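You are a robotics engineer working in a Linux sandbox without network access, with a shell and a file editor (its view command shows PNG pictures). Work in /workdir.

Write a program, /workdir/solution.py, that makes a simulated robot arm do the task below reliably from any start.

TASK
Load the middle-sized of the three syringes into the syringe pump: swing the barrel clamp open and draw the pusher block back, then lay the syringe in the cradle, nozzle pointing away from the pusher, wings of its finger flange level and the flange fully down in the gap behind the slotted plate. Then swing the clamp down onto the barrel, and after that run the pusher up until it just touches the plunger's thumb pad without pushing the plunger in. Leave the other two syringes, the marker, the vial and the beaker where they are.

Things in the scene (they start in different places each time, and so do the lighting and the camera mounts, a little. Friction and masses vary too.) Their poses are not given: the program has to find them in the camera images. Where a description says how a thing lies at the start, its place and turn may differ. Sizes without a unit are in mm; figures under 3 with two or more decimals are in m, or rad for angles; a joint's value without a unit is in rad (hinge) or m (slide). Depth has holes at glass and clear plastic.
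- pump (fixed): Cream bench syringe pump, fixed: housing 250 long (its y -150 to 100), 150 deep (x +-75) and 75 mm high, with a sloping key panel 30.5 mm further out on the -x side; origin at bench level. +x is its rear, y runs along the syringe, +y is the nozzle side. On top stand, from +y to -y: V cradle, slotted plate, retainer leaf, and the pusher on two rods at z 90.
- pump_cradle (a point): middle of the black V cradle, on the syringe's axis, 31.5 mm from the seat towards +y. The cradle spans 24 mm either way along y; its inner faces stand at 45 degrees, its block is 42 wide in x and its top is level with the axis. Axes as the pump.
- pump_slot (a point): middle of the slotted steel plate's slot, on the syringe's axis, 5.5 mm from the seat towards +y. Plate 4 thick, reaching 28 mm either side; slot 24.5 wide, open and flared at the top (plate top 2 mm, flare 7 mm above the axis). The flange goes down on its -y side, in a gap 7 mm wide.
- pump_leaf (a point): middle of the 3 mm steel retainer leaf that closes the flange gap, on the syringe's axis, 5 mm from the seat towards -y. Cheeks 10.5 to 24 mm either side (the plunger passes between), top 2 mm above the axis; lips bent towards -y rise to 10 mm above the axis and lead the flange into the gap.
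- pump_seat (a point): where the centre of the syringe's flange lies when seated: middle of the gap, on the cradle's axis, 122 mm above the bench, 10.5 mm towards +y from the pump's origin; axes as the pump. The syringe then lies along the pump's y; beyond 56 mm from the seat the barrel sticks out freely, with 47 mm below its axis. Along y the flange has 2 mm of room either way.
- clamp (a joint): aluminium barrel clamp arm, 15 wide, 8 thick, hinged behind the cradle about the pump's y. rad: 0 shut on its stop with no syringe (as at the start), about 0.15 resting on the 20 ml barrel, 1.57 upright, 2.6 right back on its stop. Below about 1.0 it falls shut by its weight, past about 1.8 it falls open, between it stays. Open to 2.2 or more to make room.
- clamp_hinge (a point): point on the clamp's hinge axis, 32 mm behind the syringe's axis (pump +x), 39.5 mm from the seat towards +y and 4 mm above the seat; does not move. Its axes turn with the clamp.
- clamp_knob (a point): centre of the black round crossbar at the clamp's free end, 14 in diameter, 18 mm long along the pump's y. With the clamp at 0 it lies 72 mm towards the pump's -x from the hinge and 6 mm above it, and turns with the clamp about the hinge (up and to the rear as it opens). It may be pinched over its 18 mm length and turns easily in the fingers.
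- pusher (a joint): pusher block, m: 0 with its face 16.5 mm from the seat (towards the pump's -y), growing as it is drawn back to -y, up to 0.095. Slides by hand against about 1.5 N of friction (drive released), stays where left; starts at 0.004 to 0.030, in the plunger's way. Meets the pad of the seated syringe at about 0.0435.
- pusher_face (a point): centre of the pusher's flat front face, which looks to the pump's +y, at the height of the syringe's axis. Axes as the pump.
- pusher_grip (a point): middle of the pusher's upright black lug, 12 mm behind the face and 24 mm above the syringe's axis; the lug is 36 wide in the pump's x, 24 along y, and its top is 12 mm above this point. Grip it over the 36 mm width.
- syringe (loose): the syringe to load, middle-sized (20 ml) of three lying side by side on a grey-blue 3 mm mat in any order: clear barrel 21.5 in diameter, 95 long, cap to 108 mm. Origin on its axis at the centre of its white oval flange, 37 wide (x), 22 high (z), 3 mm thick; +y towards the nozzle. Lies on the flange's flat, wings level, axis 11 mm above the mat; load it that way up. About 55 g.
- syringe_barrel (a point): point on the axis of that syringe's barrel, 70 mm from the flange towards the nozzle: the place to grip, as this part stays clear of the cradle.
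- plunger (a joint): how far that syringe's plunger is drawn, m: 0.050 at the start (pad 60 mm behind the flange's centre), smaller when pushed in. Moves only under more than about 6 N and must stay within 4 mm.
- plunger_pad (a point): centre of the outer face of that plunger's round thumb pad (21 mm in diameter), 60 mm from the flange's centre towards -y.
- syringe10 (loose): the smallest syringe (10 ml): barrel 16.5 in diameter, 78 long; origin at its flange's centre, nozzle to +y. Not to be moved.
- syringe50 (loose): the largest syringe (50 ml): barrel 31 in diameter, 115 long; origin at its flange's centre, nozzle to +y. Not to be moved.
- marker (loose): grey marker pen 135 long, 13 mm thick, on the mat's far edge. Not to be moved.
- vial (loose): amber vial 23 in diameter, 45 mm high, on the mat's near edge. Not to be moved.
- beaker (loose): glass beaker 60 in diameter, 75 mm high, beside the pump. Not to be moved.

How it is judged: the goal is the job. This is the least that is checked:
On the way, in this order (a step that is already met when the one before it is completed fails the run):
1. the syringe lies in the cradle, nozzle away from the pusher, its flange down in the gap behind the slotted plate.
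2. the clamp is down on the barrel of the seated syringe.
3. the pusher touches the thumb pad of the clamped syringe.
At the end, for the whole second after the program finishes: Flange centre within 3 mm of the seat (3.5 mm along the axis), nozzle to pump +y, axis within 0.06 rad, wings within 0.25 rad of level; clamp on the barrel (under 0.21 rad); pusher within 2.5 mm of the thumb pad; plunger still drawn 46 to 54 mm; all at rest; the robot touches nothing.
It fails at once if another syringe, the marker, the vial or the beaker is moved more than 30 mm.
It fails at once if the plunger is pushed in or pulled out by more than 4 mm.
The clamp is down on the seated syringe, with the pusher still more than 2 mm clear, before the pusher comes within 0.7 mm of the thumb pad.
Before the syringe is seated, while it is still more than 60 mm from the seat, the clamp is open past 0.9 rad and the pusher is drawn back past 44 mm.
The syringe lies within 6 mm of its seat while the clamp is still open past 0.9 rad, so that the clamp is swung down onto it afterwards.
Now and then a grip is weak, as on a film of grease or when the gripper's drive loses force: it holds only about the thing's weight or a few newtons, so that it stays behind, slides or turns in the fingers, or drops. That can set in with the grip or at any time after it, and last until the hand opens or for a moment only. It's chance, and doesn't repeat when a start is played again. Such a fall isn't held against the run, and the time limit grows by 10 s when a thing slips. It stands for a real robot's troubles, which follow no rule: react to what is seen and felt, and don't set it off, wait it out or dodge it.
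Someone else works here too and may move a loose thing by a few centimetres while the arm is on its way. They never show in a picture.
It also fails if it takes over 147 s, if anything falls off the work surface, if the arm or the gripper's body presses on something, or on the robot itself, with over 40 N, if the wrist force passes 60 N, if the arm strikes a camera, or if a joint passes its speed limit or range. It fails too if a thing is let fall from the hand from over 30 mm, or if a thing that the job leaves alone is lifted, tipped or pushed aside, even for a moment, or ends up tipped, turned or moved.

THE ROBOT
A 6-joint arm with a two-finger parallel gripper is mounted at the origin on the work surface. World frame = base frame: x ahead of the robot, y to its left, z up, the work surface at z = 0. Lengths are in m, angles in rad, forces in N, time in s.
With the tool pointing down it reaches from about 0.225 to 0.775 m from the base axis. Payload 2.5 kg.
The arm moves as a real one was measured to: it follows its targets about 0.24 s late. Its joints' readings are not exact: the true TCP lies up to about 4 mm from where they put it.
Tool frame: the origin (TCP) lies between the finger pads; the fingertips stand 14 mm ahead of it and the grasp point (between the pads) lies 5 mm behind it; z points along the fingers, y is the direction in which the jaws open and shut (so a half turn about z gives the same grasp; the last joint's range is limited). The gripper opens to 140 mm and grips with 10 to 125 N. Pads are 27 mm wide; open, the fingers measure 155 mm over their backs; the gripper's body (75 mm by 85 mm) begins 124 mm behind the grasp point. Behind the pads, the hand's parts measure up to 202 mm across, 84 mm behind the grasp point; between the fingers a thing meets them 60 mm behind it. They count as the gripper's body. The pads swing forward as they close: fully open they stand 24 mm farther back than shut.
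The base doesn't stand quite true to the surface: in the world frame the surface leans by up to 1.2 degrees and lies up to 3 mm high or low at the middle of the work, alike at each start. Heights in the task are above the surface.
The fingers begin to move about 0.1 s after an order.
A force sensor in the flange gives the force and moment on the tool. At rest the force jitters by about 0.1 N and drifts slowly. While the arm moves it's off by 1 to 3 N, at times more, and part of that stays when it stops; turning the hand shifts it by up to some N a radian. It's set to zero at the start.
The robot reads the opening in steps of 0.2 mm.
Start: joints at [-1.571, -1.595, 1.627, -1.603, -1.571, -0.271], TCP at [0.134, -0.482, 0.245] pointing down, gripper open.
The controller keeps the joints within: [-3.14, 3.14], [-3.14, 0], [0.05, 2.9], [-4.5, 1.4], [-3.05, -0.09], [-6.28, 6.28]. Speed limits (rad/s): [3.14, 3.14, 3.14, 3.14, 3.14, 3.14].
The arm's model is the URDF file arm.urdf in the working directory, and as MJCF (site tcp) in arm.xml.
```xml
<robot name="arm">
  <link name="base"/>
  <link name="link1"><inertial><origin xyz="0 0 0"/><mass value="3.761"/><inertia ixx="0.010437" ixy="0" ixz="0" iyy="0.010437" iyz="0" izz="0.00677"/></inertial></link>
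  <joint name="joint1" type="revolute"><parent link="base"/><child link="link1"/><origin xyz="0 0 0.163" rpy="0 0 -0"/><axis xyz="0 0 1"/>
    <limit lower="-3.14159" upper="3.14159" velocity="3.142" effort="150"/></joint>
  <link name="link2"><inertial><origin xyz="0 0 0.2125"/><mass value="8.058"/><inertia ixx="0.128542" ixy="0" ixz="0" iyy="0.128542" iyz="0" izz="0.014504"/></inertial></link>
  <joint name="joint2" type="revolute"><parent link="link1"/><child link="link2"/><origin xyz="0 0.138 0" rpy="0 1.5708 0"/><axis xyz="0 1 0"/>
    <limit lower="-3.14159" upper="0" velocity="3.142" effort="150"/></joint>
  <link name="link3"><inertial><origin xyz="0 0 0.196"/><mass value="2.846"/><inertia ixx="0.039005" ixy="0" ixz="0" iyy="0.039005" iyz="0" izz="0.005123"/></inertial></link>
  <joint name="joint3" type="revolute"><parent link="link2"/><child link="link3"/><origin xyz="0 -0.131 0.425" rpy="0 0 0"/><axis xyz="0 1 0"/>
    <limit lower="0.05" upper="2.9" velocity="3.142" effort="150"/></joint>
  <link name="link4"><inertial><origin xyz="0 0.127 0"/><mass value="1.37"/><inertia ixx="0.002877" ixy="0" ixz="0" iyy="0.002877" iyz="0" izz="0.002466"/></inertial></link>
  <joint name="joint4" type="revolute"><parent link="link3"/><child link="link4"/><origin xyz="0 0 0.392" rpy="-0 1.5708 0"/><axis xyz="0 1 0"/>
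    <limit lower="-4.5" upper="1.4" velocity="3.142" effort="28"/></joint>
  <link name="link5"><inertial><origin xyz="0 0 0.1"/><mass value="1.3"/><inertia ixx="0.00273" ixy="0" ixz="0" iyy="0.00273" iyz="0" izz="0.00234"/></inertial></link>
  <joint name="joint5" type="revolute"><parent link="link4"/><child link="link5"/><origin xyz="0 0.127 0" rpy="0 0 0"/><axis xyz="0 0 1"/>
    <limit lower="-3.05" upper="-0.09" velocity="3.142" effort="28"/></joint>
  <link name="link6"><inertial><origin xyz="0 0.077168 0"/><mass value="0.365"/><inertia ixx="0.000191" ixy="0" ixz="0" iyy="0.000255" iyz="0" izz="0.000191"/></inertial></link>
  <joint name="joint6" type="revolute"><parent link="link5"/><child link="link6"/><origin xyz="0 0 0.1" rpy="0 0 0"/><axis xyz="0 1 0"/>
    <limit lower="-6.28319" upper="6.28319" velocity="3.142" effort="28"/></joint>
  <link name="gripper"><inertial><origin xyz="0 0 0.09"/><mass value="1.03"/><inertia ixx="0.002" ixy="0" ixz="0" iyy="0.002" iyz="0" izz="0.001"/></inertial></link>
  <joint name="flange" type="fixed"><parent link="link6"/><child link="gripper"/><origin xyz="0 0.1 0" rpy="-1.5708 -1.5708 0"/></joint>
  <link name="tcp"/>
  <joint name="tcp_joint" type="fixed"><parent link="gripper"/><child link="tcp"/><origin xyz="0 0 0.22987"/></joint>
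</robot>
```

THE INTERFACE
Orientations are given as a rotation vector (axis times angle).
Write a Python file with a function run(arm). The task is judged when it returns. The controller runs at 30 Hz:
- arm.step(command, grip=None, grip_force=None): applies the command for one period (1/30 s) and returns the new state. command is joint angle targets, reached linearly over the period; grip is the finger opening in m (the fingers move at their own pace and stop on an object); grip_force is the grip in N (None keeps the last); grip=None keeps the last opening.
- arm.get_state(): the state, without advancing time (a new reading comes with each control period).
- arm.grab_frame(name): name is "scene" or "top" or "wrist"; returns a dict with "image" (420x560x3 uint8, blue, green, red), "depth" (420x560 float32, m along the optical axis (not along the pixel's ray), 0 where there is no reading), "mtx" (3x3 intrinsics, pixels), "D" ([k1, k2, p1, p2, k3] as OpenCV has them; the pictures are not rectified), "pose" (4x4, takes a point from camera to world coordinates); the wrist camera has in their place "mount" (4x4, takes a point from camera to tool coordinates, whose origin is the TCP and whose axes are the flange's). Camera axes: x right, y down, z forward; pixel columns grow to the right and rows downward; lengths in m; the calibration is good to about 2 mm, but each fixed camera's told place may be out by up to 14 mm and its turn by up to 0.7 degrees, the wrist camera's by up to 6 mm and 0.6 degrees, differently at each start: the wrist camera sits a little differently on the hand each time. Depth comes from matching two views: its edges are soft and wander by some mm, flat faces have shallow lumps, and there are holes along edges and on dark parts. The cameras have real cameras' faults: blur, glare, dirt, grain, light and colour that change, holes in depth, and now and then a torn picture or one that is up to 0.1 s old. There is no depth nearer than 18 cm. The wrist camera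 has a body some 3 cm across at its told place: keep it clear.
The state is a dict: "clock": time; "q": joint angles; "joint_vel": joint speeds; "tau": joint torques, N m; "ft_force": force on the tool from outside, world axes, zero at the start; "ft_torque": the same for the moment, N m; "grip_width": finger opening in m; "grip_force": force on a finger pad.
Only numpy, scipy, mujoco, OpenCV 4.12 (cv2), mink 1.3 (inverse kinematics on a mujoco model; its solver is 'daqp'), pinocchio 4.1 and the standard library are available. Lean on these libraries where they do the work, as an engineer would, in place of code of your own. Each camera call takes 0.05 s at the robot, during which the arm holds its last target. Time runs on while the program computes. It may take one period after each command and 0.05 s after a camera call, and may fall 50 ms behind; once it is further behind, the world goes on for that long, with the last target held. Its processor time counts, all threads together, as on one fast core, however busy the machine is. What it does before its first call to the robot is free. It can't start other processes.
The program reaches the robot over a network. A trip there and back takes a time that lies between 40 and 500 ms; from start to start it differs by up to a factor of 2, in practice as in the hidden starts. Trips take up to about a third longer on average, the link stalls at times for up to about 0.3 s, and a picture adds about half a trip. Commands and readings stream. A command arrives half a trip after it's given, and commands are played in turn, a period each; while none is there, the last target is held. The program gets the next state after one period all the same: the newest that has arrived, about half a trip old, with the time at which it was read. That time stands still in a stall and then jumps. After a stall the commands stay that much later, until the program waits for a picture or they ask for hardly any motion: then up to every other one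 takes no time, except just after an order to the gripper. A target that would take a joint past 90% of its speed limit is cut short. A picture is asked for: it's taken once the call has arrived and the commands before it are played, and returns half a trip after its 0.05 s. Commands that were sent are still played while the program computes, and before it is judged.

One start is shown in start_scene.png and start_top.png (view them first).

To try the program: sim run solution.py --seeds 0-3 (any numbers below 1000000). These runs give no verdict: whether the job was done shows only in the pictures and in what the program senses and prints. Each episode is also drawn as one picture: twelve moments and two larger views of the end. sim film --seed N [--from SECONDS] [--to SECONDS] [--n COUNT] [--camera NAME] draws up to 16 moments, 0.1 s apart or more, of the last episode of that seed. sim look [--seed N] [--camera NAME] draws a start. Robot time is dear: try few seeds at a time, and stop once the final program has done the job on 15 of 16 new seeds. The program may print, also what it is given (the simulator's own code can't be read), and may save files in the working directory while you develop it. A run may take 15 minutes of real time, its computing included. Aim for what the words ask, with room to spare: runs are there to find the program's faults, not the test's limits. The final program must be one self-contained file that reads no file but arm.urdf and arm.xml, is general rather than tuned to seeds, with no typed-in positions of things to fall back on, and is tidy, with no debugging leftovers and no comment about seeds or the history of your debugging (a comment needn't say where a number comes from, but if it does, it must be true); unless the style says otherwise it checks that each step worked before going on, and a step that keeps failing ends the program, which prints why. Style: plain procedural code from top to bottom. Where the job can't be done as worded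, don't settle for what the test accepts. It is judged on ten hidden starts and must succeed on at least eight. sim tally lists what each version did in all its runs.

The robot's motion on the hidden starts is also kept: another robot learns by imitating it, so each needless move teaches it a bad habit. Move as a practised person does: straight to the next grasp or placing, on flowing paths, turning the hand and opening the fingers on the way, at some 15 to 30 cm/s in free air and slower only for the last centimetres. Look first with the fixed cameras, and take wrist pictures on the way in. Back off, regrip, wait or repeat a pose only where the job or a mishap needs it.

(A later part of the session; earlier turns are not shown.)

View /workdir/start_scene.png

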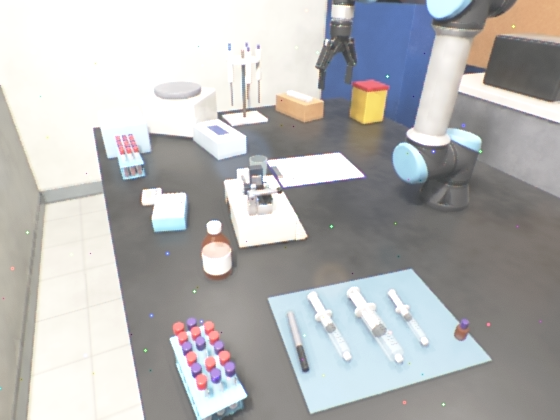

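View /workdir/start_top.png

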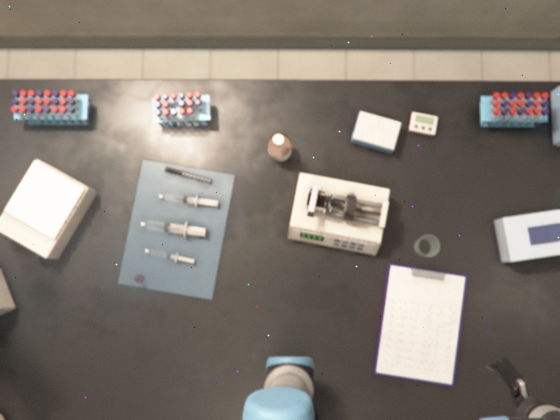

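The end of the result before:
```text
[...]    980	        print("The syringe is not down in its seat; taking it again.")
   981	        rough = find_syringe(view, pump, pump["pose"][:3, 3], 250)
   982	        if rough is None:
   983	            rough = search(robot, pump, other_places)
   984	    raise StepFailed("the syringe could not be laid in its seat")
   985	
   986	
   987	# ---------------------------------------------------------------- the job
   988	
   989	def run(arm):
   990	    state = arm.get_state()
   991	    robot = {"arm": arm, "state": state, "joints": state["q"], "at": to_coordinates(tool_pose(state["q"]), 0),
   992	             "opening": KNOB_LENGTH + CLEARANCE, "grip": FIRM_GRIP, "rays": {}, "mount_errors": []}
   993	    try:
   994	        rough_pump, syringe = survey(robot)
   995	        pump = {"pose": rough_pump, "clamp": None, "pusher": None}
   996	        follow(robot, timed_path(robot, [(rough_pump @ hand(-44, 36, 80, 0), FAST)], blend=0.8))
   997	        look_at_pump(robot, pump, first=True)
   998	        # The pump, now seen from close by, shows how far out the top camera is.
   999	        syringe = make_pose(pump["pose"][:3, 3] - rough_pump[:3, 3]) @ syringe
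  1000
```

```bash
cd /workdir && cat -n solution.py | sed -n 1,520p
```

```bash
cd /workdir && cat -n solution.py | sed -n '520,$p'
```

```bash
cd /workdir && sim tally; cat dev/trace.py
```

```text
     1	"""Load the 20 ml syringe into the syringe pump.
     2	
     3	The top camera gives rough poses. Each grasp and the placing are then aimed from a wrist depth
     4	picture taken on the way in, by fitting the parts' shapes to it; that picture also checks the
     5	step before. Poses are 4x4 matrices in m. Shapes, offsets and finger openings are in mm.
     6	The pump's frame has its origin at the seat.
     7	"""
     8	import cv2
     9	import mink
    10	import mujoco
    11	import numpy as np
    12	from scipy.ndimage import convolve1d, map_coordinates
    13	from scipy.optimize import least_squares
    14	from scipy.spatial.transform import Rotation
    15	
    16	cv2.setNumThreads(1)
    17	
    18	MM = 0.001
    19	PERIOD = 1 / 30
    20	TRIES = 4
    21	
    22	# The pump and the syringe
    23	DECK_HEIGHT = 75
    24	SEAT_HEIGHT = 122
    25	HINGE = np.array([32.0, 39.5, 4.0])
    26	KNOB_FROM_HINGE = np.array([-72.0, 0.0, 6.0])
    27	KNOB_LENGTH, LUG_WIDTH, BARREL_DIAMETER = 18, 36, 21.5
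    28	BARREL_LENGTH = 95
    29	PAD_CONTACT = 43.5          # pusher travel at which it meets the pad of a syringe centred in the gap
    30	CLAMP_BACK_STOP = 2.6
    31	GAP_PLAY = 2.0              # the flange's room either way
    32	
    33	# Aims
    34	CLAMP_OPEN, CLAMP_SHUT = 2.52, 0.18     # let go just short of the back stop and of the barrel
    35	PUSHER_BACK = 76            # so far back that it clears the pad even if the lug slid along the pads
    36	FLANGE_AIM = -1.0           # nearer the leaf, whose lips lead in, than the plate
    37	BARREL_GRIPS = (75, 81, 87)  # from the flange; the fingers clear the cradle at each
    38	BARREL_DEPTH = 6            # of the axis below the TCP; the fingertips then stay 3 mm above the mat
    39	CLEARANCE = 13              # the fingers open this much wider than what they go round
    40	CRUISE = 70                 # height above the seat at which the fingertips clear lug and open clamp
    41	
    42	# The arm: speeds in m/s and rad/s, forces in N
    43	FAST, BRISK, NEAR, SLOW, CREEP = 0.26, 0.16, 0.10, 0.05, 0.012
    44	TURN_SPEED, TILT_SPEED = 1.6, 0.7
    45	MID_REACH = (0.5, 0.0)      # the top camera's search is centred on the arm's working range
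    46	LAG_SPREAD = 0.14           # s; the arm follows its targets blurred by about this much
    47	LIGHT_GRIP, FIRM_GRIP = 12, 35
    48	BUMP_FORCE = 15
    49	
    50	
    51	class StepFailed(Exception):
    52	    """A step that cannot be done; it ends the program."""
    53	
    54	
    55	# ---------------------------------------------------------------- frames
    56	
    57	def make_pose(position=(0, 0, 0), rotvec=(0, 0, 0)):
    58	    pose = np.eye(4)
    59	    pose[:3, :3] = Rotation.from_rotvec(rotvec).as_matrix()
    60	    pose[:3, 3] = position
    61	    return pose
    62	
    63	
    64	def offset(x=0.0, y=0.0, z=0.0, yaw=0.0):
    65	    return make_pose(np.array([x, y, z]) * MM, (0, 0, yaw))
    66	
    67	
    68	DOWN = make_pose(rotvec=(np.pi, 0, 0))
    69	
    70	
    71	def hand(x, y, z, yaw):
    72	    """The tool pointing down; its x, the camera's side, is turned by `yaw`."""
    73	    return offset(x, y, z, yaw) @ DOWN
    74	
    75	
    76	def raised(pose, height):
    77	    return offset(z=height) @ pose
    78	
    79	
    80	def local_mm(points, pose):
    81	    return (points - pose[:3, 3]) @ pose[:3, :3] / MM
    82	
    83	
    84	def inside(points, x_range, y_range, z_range):
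    85	    low, high = np.array([x_range, y_range, z_range]).T
    86	    return ((points > low) & (points < high)).all(axis=1)
    87	
    88	
    89	def thin(points, most):
    90	    return points[::len(points) // most + 1]
    91	
    92	
    93	# ---------------------------------------------------------------- shapes, as signed distances
    94	
    95	def corner(gaps):
    96	    """Distance to a solid, from the distances to its sides along axes at right angles."""
    97	    gaps = np.array(gaps)
    98	    return np.linalg.norm(np.maximum(gaps, 0), axis=0) + np.minimum(gaps.max(axis=0), 0)
    99	
   100	
   101	def span(values, low, high):
   102	    return np.maximum(low - values, values - high)
   103	
   104	
   105	def box(x, y, z, x_range, y_range, z_range):
   106	    return corner([span(x, *x_range), span(y, *y_range), span(z, *z_range)])
   107	
   108	
   109	def rod(x, y, z, radius, y_range):
   110	    return corner([np.hypot(x, z) - radius, span(y, *y_range)])
   111	
   112	
   113	def pump_shape(x, y, z):
   114	    """The pump's fixed parts."""
   115	    side = np.abs(x)
   116	    key_panel = 0.54 * (z + 47) - 0.84 * (x + 72)
   117	    vee = (z + 15.2 - side) / np.sqrt(2)
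   118	    lip_along, lip_across = 0.79 * (z - 2) - 0.61 * (y + 5), 0.61 * (z - 2) + 0.79 * (y + 5)
   119	    return np.min([
   120	        np.maximum(box(x, y, z, (-106, 75), (-160.5, 89.5), (-122, -47)), key_panel),  # housing
   121	        box(x, y, z, (-35, 35), (-157, -144), (-47, -14)),                    # end block
   122	        rod(side - 23, y, z + 32, 4.5, (-144, -6)),                           # guide rods
   123	        rod(x, y, z + 32, 3.5, (-144, -6)),                                   # lead screw
   124	        np.maximum(box(x, y, z, (-21, 21), (7.5, 55.5), (-47, 0.5)), vee),    # cradle
   125	        box(side, y, z, (12.25, 28), (3.5, 7.5), (-47, 2)),                   # plate, beside the slot
   126	        box(x, y, z, (-28, 28), (3.5, 7.5), (-47, -15.5)),                    # plate, below it
   127	        box(side, y, z, (10.5, 24), (-6.5, -3.5), (-47, 2)),                  # leaf, cheeks
   128	        box(x, y, z, (-24, 24), (-6.5, -3.5), (-47, -16)),                    # leaf, foot
   129	        box(side, lip_across, lip_along, (10.5, 24), (-1.5, 1.5), (0, 9)),    # leaf, lips
   130	        box(x, np.abs(y - 39.5), z, (24.5, 40.5), (8.5, 14), (-47, 12)),      # hinge posts
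   131	    ], axis=0)
   132	
   133	
   134	def clamp_shape(x, y, z):
   135	    """Arm and knob of the shut clamp, about its hinge."""
   136	    return np.minimum(box(x, y, z, (-72, 6), (-7.5, 7.5), (2, 10)), rod(x + 72, y, z - 6, 7, (-9, 9)))
   137	
   138	
   139	def pusher_shape(x, y, z):
   140	    """Lug and carriage of the pusher at travel 0."""
   141	    return np.minimum(box(x, y, z, (-18, 18), (-40.5, -16.5), (-17, 36)),
   142	                      box(x, y, z, (-34, 34), (-42.5, -16.5), (-44, -17)))
   143	
   144	
   145	def syringe_shape(x, y, z):
   146	    """What shows of the 20 ml syringe in depth; of the clear barrel that is only the scale."""
   147	    oval = (np.hypot(x / 18.5, z / 11) - 1) * 13
   148	    return np.min([
   149	        corner([oval, span(y, -1.5, 1.5)]),                                   # flange
   150	        box(x, y, z, (-8.3, 8.3), (-58, 0), (-1.2, 1.2)),                     # plunger, flat rib
   151	        box(x, y, z, (-1.2, 1.2), (-58, 0), (-8.3, 8.3)),                     # plunger, upright rib
   152	        rod(x, y, z, 10.5, (-60, -57)),                                       # thumb pad
   153	        rod(x, y, z, 5.3, (97, 108)),                                         # cap
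   154	        box(x, y, z, (-6, 6), (18, 78), (10.7, 10.9)),                        # scale
   155	    ], axis=0)
   156	
   157	
   158	def tabulate(shape, low, high, step):
   159	    """A fast stand-in for `shape`, taking rows of points, that interpolates in a grid."""
   160	    xs, ys, zs = (np.arange(a, b, step) for a, b in zip(low, high))
   161	    y, z = np.meshgrid(ys, zs, indexing="ij")
   162	    table = np.array([shape(np.full_like(y, x), y, z).astype(np.float32) for x in xs])
   163	    return lambda points: map_coordinates(table, (points - low).T / step, float, order=1, mode="nearest")
   164	
   165	
   166	pump_distance = tabulate(pump_shape, (-135, -200, -100), (115, 130, 50), 1.0)
   167	shut_clamp_distance = tabulate(clamp_shape, (-100, -30, -25), (30, 30, 35), 0.5)
   168	home_pusher_distance = tabulate(pusher_shape, (-55, -65, -60), (55, 5, 55), 0.5)
   169	syringe_distance = tabulate(syringe_shape, (-40, -85, -35), (40, 130, 35), 0.5)
   170	
   171	
   172	def clamp_turn(angle):
   173	    return Rotation.from_rotvec([0, angle, 0]).as_matrix()
   174	
   175	
   176	def clamp_distance(points, angle):
   177	    return shut_clamp_distance((points - HINGE) @ clamp_turn(angle))
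   178	
   179	
   180	def pusher_distance(points, travel):
   181	    return home_pusher_distance(points + [0, travel, 0])
   182	
   183	
   184	# ---------------------------------------------------------------- rough search in plan view
   185	
   186	CELL = 3.0
   187	YAWS = np.radians(np.arange(0, 360, 4))
   188	
   189	
   190	def make_stencils(patches, cell, reach, margin):
   191	    """For each of YAWS a two-layer stencil: +1 on the patches (layer, x range, y range), -1 around."""
   192	    ticks = np.arange(-(reach // cell), reach // cell + 1) * cell
   193	    u, v = np.meshgrid(ticks, ticks)
   194	    stencils = []
   195	    for yaw in YAWS:
   196	        x, y = u * np.cos(yaw) + v * np.sin(yaw), v * np.cos(yaw) - u * np.sin(yaw)
   197	        gaps = [corner([span(x, *xs), span(y, *ys)]) for _, xs, ys in patches]
   198	        cover = np.zeros((2, *x.shape))
   199	        for (layer, _, _), gap in zip(patches, gaps):
   200	            cover[layer] = np.minimum(cover[layer] + np.clip(0.5 - gap / cell, 0, 1), 1)
   201	        stencils.append((2 * cover - 1) * (np.min(gaps, axis=0) < margin) / cover.sum())
   202	    return np.array(stencils, np.float32)
   203	
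   204	
   205	def syringe_stencils(diameter, length, plunger):
   206	    """About the barrel's middle. Layer 0 is the hole it leaves in depth, layer 1 plunger and cap."""
   207	    radius, end = diameter / 2, length / 2
   208	    return make_stencils([(0, (-radius - 1.2, radius + 1.2), (-end, end + 2)),
   209	                          (1, (-0.8 * radius, 0.8 * radius), (-end - plunger, -end)),
   210	                          (1, (-5, 5), (end + 2, end + 13))], CELL, 126, 8)
   211	
   212	
   213	SYRINGE_STENCILS = syringe_stencils(BARREL_DIAMETER, BARREL_LENGTH, 60)
   214	OTHER_SIZE_STENCILS = np.vstack([syringe_stencils(16.5, 78, 50), syringe_stencils(31, 115, 65)])
   215	# Layer 0 is the housing's deck, layer 1 what stands on it.
   216	PUMP_STENCILS = make_stencils([(0, (-75, -25), (-160, 90)), (0, (25, 75), (-160, 90)),
   217	                               (0, (-25, 25), (-145, -65)), (0, (-25, 25), (55, 90)),
   218	                               (1, (-25, 25), (-55, 55))], 2 * CELL, 198, 18)
   219	
   220	
   221	def bench_under(view, position):
   222	    """A frame in the bench's surface below `position`, turned as the world."""
   223	    points = thin(view["points"], 6000)
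   224	    design = np.c_[points[:, :2], np.ones(len(points))]
   225	    plane = np.zeros(3)
   226	    for tolerance in (0.03, 0.015, 0.008, 0.005):
   227	        near = np.abs(points[:, 2] - design @ plane) < tolerance
   228	        plane = np.linalg.lstsq(design[near], points[near, 2], rcond=None)[0]
   229	    return make_pose((*position[:2], plane @ [*position[:2], 1]), (plane[1], -plane[0], 0))
   230	
   231	
   232	def plan_view(view, centre, reach, cell):
   233	    """A view resampled onto the xy plane of `centre`: heights above it (NaN at holes), and holes."""
   234	    size = int(2 * reach / cell)
   235	    to_camera = np.linalg.inv(view["camera"]) @ centre @ offset(-reach, -reach)
   236	    homography = to_camera[:3, [0, 1, 3]] * [cell * MM, cell * MM, 1]
   237	    maps = cv2.initUndistortRectifyMap(view["mtx"], view["D"], np.linalg.inv(homography), np.eye(3),
   238	                                       (size, size), cv2.CV_32FC1)
   239	    height = np.where(view["hole"], np.nan, (view["grid"] - centre[:3, 3]) @ centre[:3, 2] / MM)
   240	    return (cv2.remap(np.float32(height), *maps, cv2.INTER_NEAREST, borderValue=np.nan),
   241	            cv2.remap(np.float32(view["hole"]), *maps, cv2.INTER_LINEAR))
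   242	
   243	
   244	def match(layers, stencils, cells):
   245	    """With the stencils centred on each of `cells`: the best score, and which stencil has it."""
   246	    size = stencils.shape[-1]
   247	    padded = np.pad(np.array(layers, np.float32), [(0, 0), (size // 2,) * 2, (size // 2,) * 2])
   248	    windows = np.lib.stride_tricks.sliding_window_view(padded, (2, size, size))[0]
   249	    scores = np.tensordot(windows[cells[:, 0], cells[:, 1]], stencils, axes=([1, 2, 3], [1, 2, 3]))
   250	    return scores.max(axis=1), scores.argmax(axis=1)
   251	
   252	
   253	def spot_pump(view, bench, reach):
   254	    """The pump's rough pose within `reach` of the frame `bench`, or None."""
   255	    cell = 2 * CELL
   256	    height, _ = plan_view(view, bench @ offset(z=DECK_HEIGHT), reach, cell)
   257	    deck, tall = np.abs(height) < 22, (height > 22) & (height < 95)
   258	    cells = thin(np.argwhere(cv2.dilate(np.uint8(tall), np.ones((5, 5)))), 4000)
   259	    scores, turns = match([deck, tall], PUMP_STENCILS, cells)
   260	    if not len(cells) or scores.max() < 0.3:
   261	        return None
   262	    y, x = cells[scores.argmax()] * cell - reach
   263	    return bench @ offset(x, y, SEAT_HEIGHT, YAWS[turns[scores.argmax()]])
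   264	
   265	
   266	def spot_syringes(view, centre, reach, least_score):
   267	    """Rough (score, pose), best first, of what is most like the 20 ml size in `centre`'s xy plane."""
   268	    height, hole = plan_view(view, centre, reach, CELL)
   269	    hole = cv2.morphologyEx(hole, cv2.MORPH_CLOSE, np.ones((3, 3)))
   270	    hole -= cv2.morphologyEx(hole, cv2.MORPH_OPEN, np.ones((15, 15)))      # what the hand hides
   271	    solid = cv2.medianBlur(np.uint8((height > -5) & (height < 16)), 3)
   272	    cells = thin(np.argwhere((cv2.blur(hole, (4, 4)) > 0.85) & (cv2.blur(hole, (17, 17)) < 0.8)), 3000)
   273	    scores, turns = match([hole, solid], SYRINGE_STENCILS, cells)
   274	    rivals, _ = match([hole, solid], OTHER_SIZE_STENCILS, cells)
   275	    found = []
   276	    while len(cells) and scores.max() > least_score:
   277	        best = scores.argmax()
   278	        around = np.linalg.norm(cells - cells[best], axis=1) * CELL < 25
   279	        if scores[best] > rivals[around].max() - 0.05:
   280	            y, x = cells[best] * CELL - reach
   281	            middle = centre @ offset(x, y, 0, YAWS[turns[best]])
   282	            found.append((scores[best], middle @ offset(y=-BARREL_LENGTH / 2)))
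   283	        scores[around] = 0
   284	    return found
   285	
   286	
   287	# ---------------------------------------------------------------- fine measurement
   288	
   289	def fit_shape(points, pose, distance, gates):
   290	    """Move `pose` until the shape lies on the points, taking those within ever narrower gates."""
   291	    def misfit(step):
   292	        moved = (local - step[:3]) @ Rotation.from_rotvec(step[3:] / 100).as_matrix()
   293	        return np.r_[distance(moved), 0.05 * step]
   294	
   295	    for gate in gates:
   296	        local = local_mm(points, pose)
   297	        local = thin(local[np.abs(distance(local)) < gate], 3000)
   298	        step = least_squares(misfit, np.zeros(6), loss="cauchy", f_scale=gate / 3, x_scale=gate,
   299	                             max_nfev=12, ftol=1e-4).x
   300	        pose = pose @ make_pose(step[:3] * MM, step[3:] / 100)
   301	    return pose
   302	
   303	
   304	def scan(points, distance, values, least_points):
   305	    """The value at which a moving part lies on most points, or None if they are too few."""
   306	    scores = np.array([np.exp(-0.5 * distance(points, value) ** 2).sum() for value in values])
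   307	    if scores.max() < least_points:
   308	        return None
   309	    return np.average(values, weights=np.maximum(scores - 0.9 * scores.max(), 0))
   310	
   311	
   312	def measure_pump(view, pose):
   313	    """From a rough pose: the pump's pose, clamp angle and pusher travel (None if hidden), or None."""
   314	    local = local_mm(view["points"], pose)
   315	    near = inside(local, (-130, 125), (-195, 125), (-95, 95))
   316	    upper = near & (local[:, 2] > -38)
   317	    points = np.vstack([thin(view["points"][upper], 6000), thin(view["points"][near & ~upper], 2500)])
   318	    pose = fit_shape(points, pose, pump_distance, (15, 6, 3))
   319	
   320	    local = local_mm(view["points"][upper], pose)
   321	    swept = local[inside(local, (-55, 120), (28.5, 50.5), (-5, 95)) & (pump_distance(local) > 2)]
   322	    angle = scan(thin(swept, 600), clamp_distance, np.arange(-0.06, 2.68, 0.01), 40)
   323	    if angle is not None:
   324	        pose = fit_shape(points, pose, lambda p: np.minimum(pump_distance(p), clamp_distance(p, angle)), (2.5,))
   325	
   326	    local = local_mm(view["points"][upper], pose)
   327	    on_pump = np.abs(pump_distance(local)) < 1.5
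   328	    if (on_pump & (local[:, 2] > -20) & (local[:, 1] > -15)).sum() < 150:
   329	        return None
   330	    block = thin(local[inside(local, (-36, 36), (-140, -14), (-20, 40))], 2500)
   331	    beside_plunger = block[np.abs(block[:, 0]) > 12]
   332	    pusher = scan(thin(beside_plunger, 600), pusher_distance, np.arange(-2, 98, 1.0), 25)
   333	    if pusher is not None:
   334	        # Its rear may be out of the picture, so its front decides.
   335	        front = np.percentile(beside_plunger[np.abs(pusher_distance(beside_plunger, pusher)) < 15, 1], 98)
   336	        pusher = scan(block, pusher_distance, -16.5 - front + np.arange(-4, 5, 0.2), 25)
   337	    return {"pose": pose, "clamp": angle, "pusher": pusher}
   338	
   339	
   340	def room_from_pump(points, pump):
   341	    """How far world points are from the pump as last seen."""
   342	    local = local_mm(points, pump["pose"])
   343	    room = pump_distance(local)
   344	    if pump["clamp"] is not None:
   345	        room = np.minimum(room, clamp_distance(local, pump["clamp"]) - 0.8)
   346	    if pump["pusher"] is not None:
   347	        room = np.minimum(room, pusher_distance(local, pump["pusher"]) - 0.3)
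   348	    return room
   349	
   350	
   351	def measure_syringe(view, rough, pump, gates=(9, 4, 2.5)):
   352	    """From a rough pose: the syringe's pose, or None unless plunger and flange fit the 20 ml size."""
   353	    margin = gates[0]
   354	    near = inside(local_mm(view["points"], rough), (-20 - margin, 20 + margin), (-80, 125), (2 - margin, 30))
   355	    points = view["points"][near]
   356	    points = points[room_from_pump(points, pump) > 1.2]
   357	    if len(points) < 150:
   358	        return None
   359	    on_bench = local_mm(rough[:3, 3], pump["pose"])[2] < 30 - SEAT_HEIGHT
   360	    for roll in (0,) if on_bench else (0, 0.8, -0.8, 1.6):
   361	        pose = fit_shape(points, rough @ make_pose(rotvec=(0, roll, 0)), syringe_distance, gates)
   362	        local = local_mm(points[(points - pose[:3, 3]) @ rough[:3, 2] > -3 * MM], pose)
   363	        fits = np.abs(syringe_distance(local)) < 1.5
   364	        radius = np.hypot(local[:, 0], local[:, 2])
   365	        plunger = (radius < 13) & (span(local[:, 1], -58, -5) < 0)
   366	        flange = (span(radius, 9.5, 27) < 0) & (np.abs(local[:, 1]) < 2.5)
   367	        wings = flange & (radius > 15.5)
   368	        if (fits[plunger].sum() > max(120, 0.75 * plunger.sum()) and fits[flange].sum() > 0.7 * flange.sum()
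   369	                and fits[wings].sum() > max(3, 0.08 * flange.sum())):
   370	            return pose
   371	    return None
   372	
   373	
   374	def measure_plunger_shift(view, syringe):
   375	    """How far the thumb pad is nearer the flange than at the start; 0 if within the measuring error."""
   376	    local = local_mm(view["points"], syringe)
   377	    local = local[inside(local, (-12, 12), (-68, -48), (-3, 13))]
   378	    off_ribs = (np.abs(local[:, [0, 2]]).min(axis=1) > 2.5) | (np.hypot(local[:, 0], local[:, 2]) > 9.3)
   379	    shift = scan(local[off_ribs], lambda p, by: rod(*p.T, 10.5, (by - 60, by - 57)), np.arange(-7, 7, 0.1), 10)
   380	    return shift if shift is not None and abs(shift) > 1.2 else 0.0
   381	
   382	
   383	def measure_mount_error(local, opening):
   384	    """From points in the tool's frame: how far the fingers appear from their true place, or None.
   385	
   386	    Of each pad the camera sees a narrow side, 7.5 mm thick; depth loses it short of the tip.
   387	    """
   388	    side, last_seen = 13.1, 9.3
   389	    local = local[inside(local, (side - 9, side + 9), (-opening / 2 - 16, opening / 2 + 16), (-20, 22))]
   390	    if len(local) < 100:
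   391	        return None
   392	    x = np.median(local[:, 0])
   393	    local = local[np.abs(local[:, 0] - x) < 1.5]
   394	    y = scan(local, lambda p, mid: 2 * np.maximum(span(np.abs(p[:, 1] - mid) - opening / 2, 0.5, 7), 0),
   395	             np.arange(-10, 10, 0.1), 80)
   396	    return None if y is None else np.array([x - side, y, np.percentile(local[:, 2], 97) - last_seen])
   397	
   398	
   399	# ---------------------------------------------------------------- the arm
   400	
   401	KINEMATICS = mink.Configuration(mujoco.MjModel.from_xml_path("arm.xml"))
   402	TCP_TASK = mink.FrameTask("tcp", "site", position_cost=1.0, orientation_cost=0.3)
   403	
   404	
   405	def tool_pose(joints):
   406	    KINEMATICS.update(np.array(joints))
   407	    return KINEMATICS.get_transform_frame_to_world("tcp", "site").as_matrix()
   408	
   409	
   410	def solve_joints(pose, joints):
   411	    KINEMATICS.update(np.array(joints))
   412	    TCP_TASK.set_target(mink.SE3.from_matrix(pose))
   413	    for _ in range(10):
   414	        step = mink.solve_ik(KINEMATICS, [TCP_TASK], 1.0, "daqp", damping=1e-6)
   415	        KINEMATICS.integrate_inplace(step, 1.0)
   416	        if np.abs(step).max() < 1e-4:
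   417	            return KINEMATICS.q.copy()
   418	    raise StepFailed(f"the point {pose[:3, 3].round(3)} is out of reach")
   419	
   420	
   421	def to_coordinates(pose, last_yaw):
   422	    """A tool pose as position, tilt and yaw: the nearest yaw that the last joint can reach."""
   423	    tilt = Rotation.align_vectors([pose[:3, 2]], [[0, 0, -1]])[0]
   424	    heading = tilt.inv().apply(pose[:3, 0])
   425	    yaws = np.arctan2(heading[1], heading[0]) + 2 * np.pi * np.arange(-1, 2)
   426	    yaws = yaws[np.abs(yaws) < 5.45]
   427	    return np.r_[pose[:3, 3], tilt.as_rotvec()[:2], yaws[np.abs(yaws - last_yaw).argmin()]]
   428	
   429	
   430	def to_pose(coordinates):
   431	    return make_pose(coordinates[:3], (*coordinates[3:5], 0)) @ offset(yaw=coordinates[5]) @ DOWN
   432	
   433	
   434	def here(robot):
   435	    return to_pose(robot["at"])
   436	
   437	
   438	def is_over(robot, pose):
   439	    """Whether the hand is close above or below `pose`."""
   440	    x, y, z = (robot["at"][:3] - pose[:3, 3]) / MM
   441	    return np.hypot(x, y) < 30 and abs(z) < 100
   442	
   443	
   444	def command(robot, coordinates=None):
   445	    """One control period, towards new coordinates or holding the last."""
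   446	    if coordinates is not None:
   447	        robot["joints"] = solve_joints(to_pose(coordinates), robot["joints"])
   448	        robot["at"] = coordinates
   449	    robot["state"] = robot["arm"].step(robot["joints"], robot["opening"] * MM, robot["grip"])
   450	    if robot["opening"] == 0 and holds(robot, BARREL_DIAMETER):
   451	        robot["last_holding"] = robot["state"]["q"]
   452	
   453	
   454	def dwell(robot, seconds):
   455	    for _ in range(round(seconds / PERIOD)):
   456	        command(robot)
   457	
   458	
   459	def finger_gap(robot):
   460	    return robot["state"]["grip_width"] / MM
   461	
   462	
   463	def holds(robot, width):
   464	    """Whether the fingers stand at this width, less what the pads give under the grip."""
   465	    return -1.3 - 0.085 * robot["grip"] < finger_gap(robot) - width < 1.5
   466	
   467	
   468	def holds_syringe_firmly(robot):
   469	    return holds(robot, BARREL_DIAMETER) and robot["state"]["grip_force"] > 0.4 * FIRM_GRIP
   470	
   471	
   472	def no_bump(robot):
   473	    """A watch, begun at rest, that ends when the hand presses on something."""
   474	    at_rest = robot["state"]["ft_force"]
   475	    return lambda: np.linalg.norm(robot["state"]["ft_force"] - at_rest) < BUMP_FORCE
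   476	
   477	
   478	def smooth(samples, seconds):
   479	    """Round off a timed path's corners, start and end."""
   480	    window = np.hanning(2 * round(seconds / PERIOD / 2) + 3)[1:-1]
   481	    half = len(window) // 2
   482	    padded = np.concatenate([[samples[0]] * half, samples, [samples[-1]] * half])
   483	    return convolve1d(padded, window / window.sum(), axis=0, mode="nearest")
   484	
   485	
   486	def follow(robot, path, watch=None):
   487	    """Play a timed path of coordinates. If `watch()` stops being true, brake and return False."""
   488	    progress, pace = 0.0, 1.0
   489	    while progress < len(path) - 1 and pace > 0:
   490	        progress = min(progress + pace, len(path) - 1)
   491	        command(robot, np.array([np.interp(progress, np.arange(len(path)), column) for column in path.T]))
   492	        if pace < 1 or not (watch is None or watch()):
   493	            pace -= 0.15
   494	    return pace == 1
   495	
   496	
   497	def timed_path(robot, legs, blend=0.45):
   498	    """One flowing path through `legs`, each a tool pose and the speed at which to go there."""
   499	    stops, times = [robot["at"]], [0.0]
   500	    for pose, speed in legs:
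   501	        stops.append(to_coordinates(pose, stops[-1][5]))
   502	        change = stops[-1] - stops[-2]
   503	        times.append(times[-1] + max(np.linalg.norm(change[:3]) / speed, np.linalg.norm(change[3:5]) / TILT_SPEED,
   504	                                     abs(change[5]) / TURN_SPEED, 1e-3))
   505	    ticks = np.linspace(0, times[-1], int(times[-1] / PERIOD) + 2)
   506	    return smooth(np.array([np.interp(ticks, times, column) for column in np.transpose(stops)]).T, blend)
   507	
   508	
   509	def glide(robot, legs, watch=None):
   510	    return follow(robot, timed_path(robot, legs), watch)
   511	
   512	
   513	def travel(robot, pump, legs, opening):
   514	    """Lift the empty fingers straight up, set their opening once they are clear, and go on along `legs`."""
   515	    height = local_mm(robot["at"][:3], pump["pose"])[2]
   516	    lift = max(CRUISE - height, 38) if height < CRUISE + 15 else 0
   517	    path = timed_path(robot, [(raised(here(robot), lift), BRISK), *legs])
   518	    clear = min(round((lift * MM / BRISK + 0.4) / PERIOD), len(path) - 1)
   519	    follow(robot, path[:clear + 1])
   520	    robot["opening"] = opening
```

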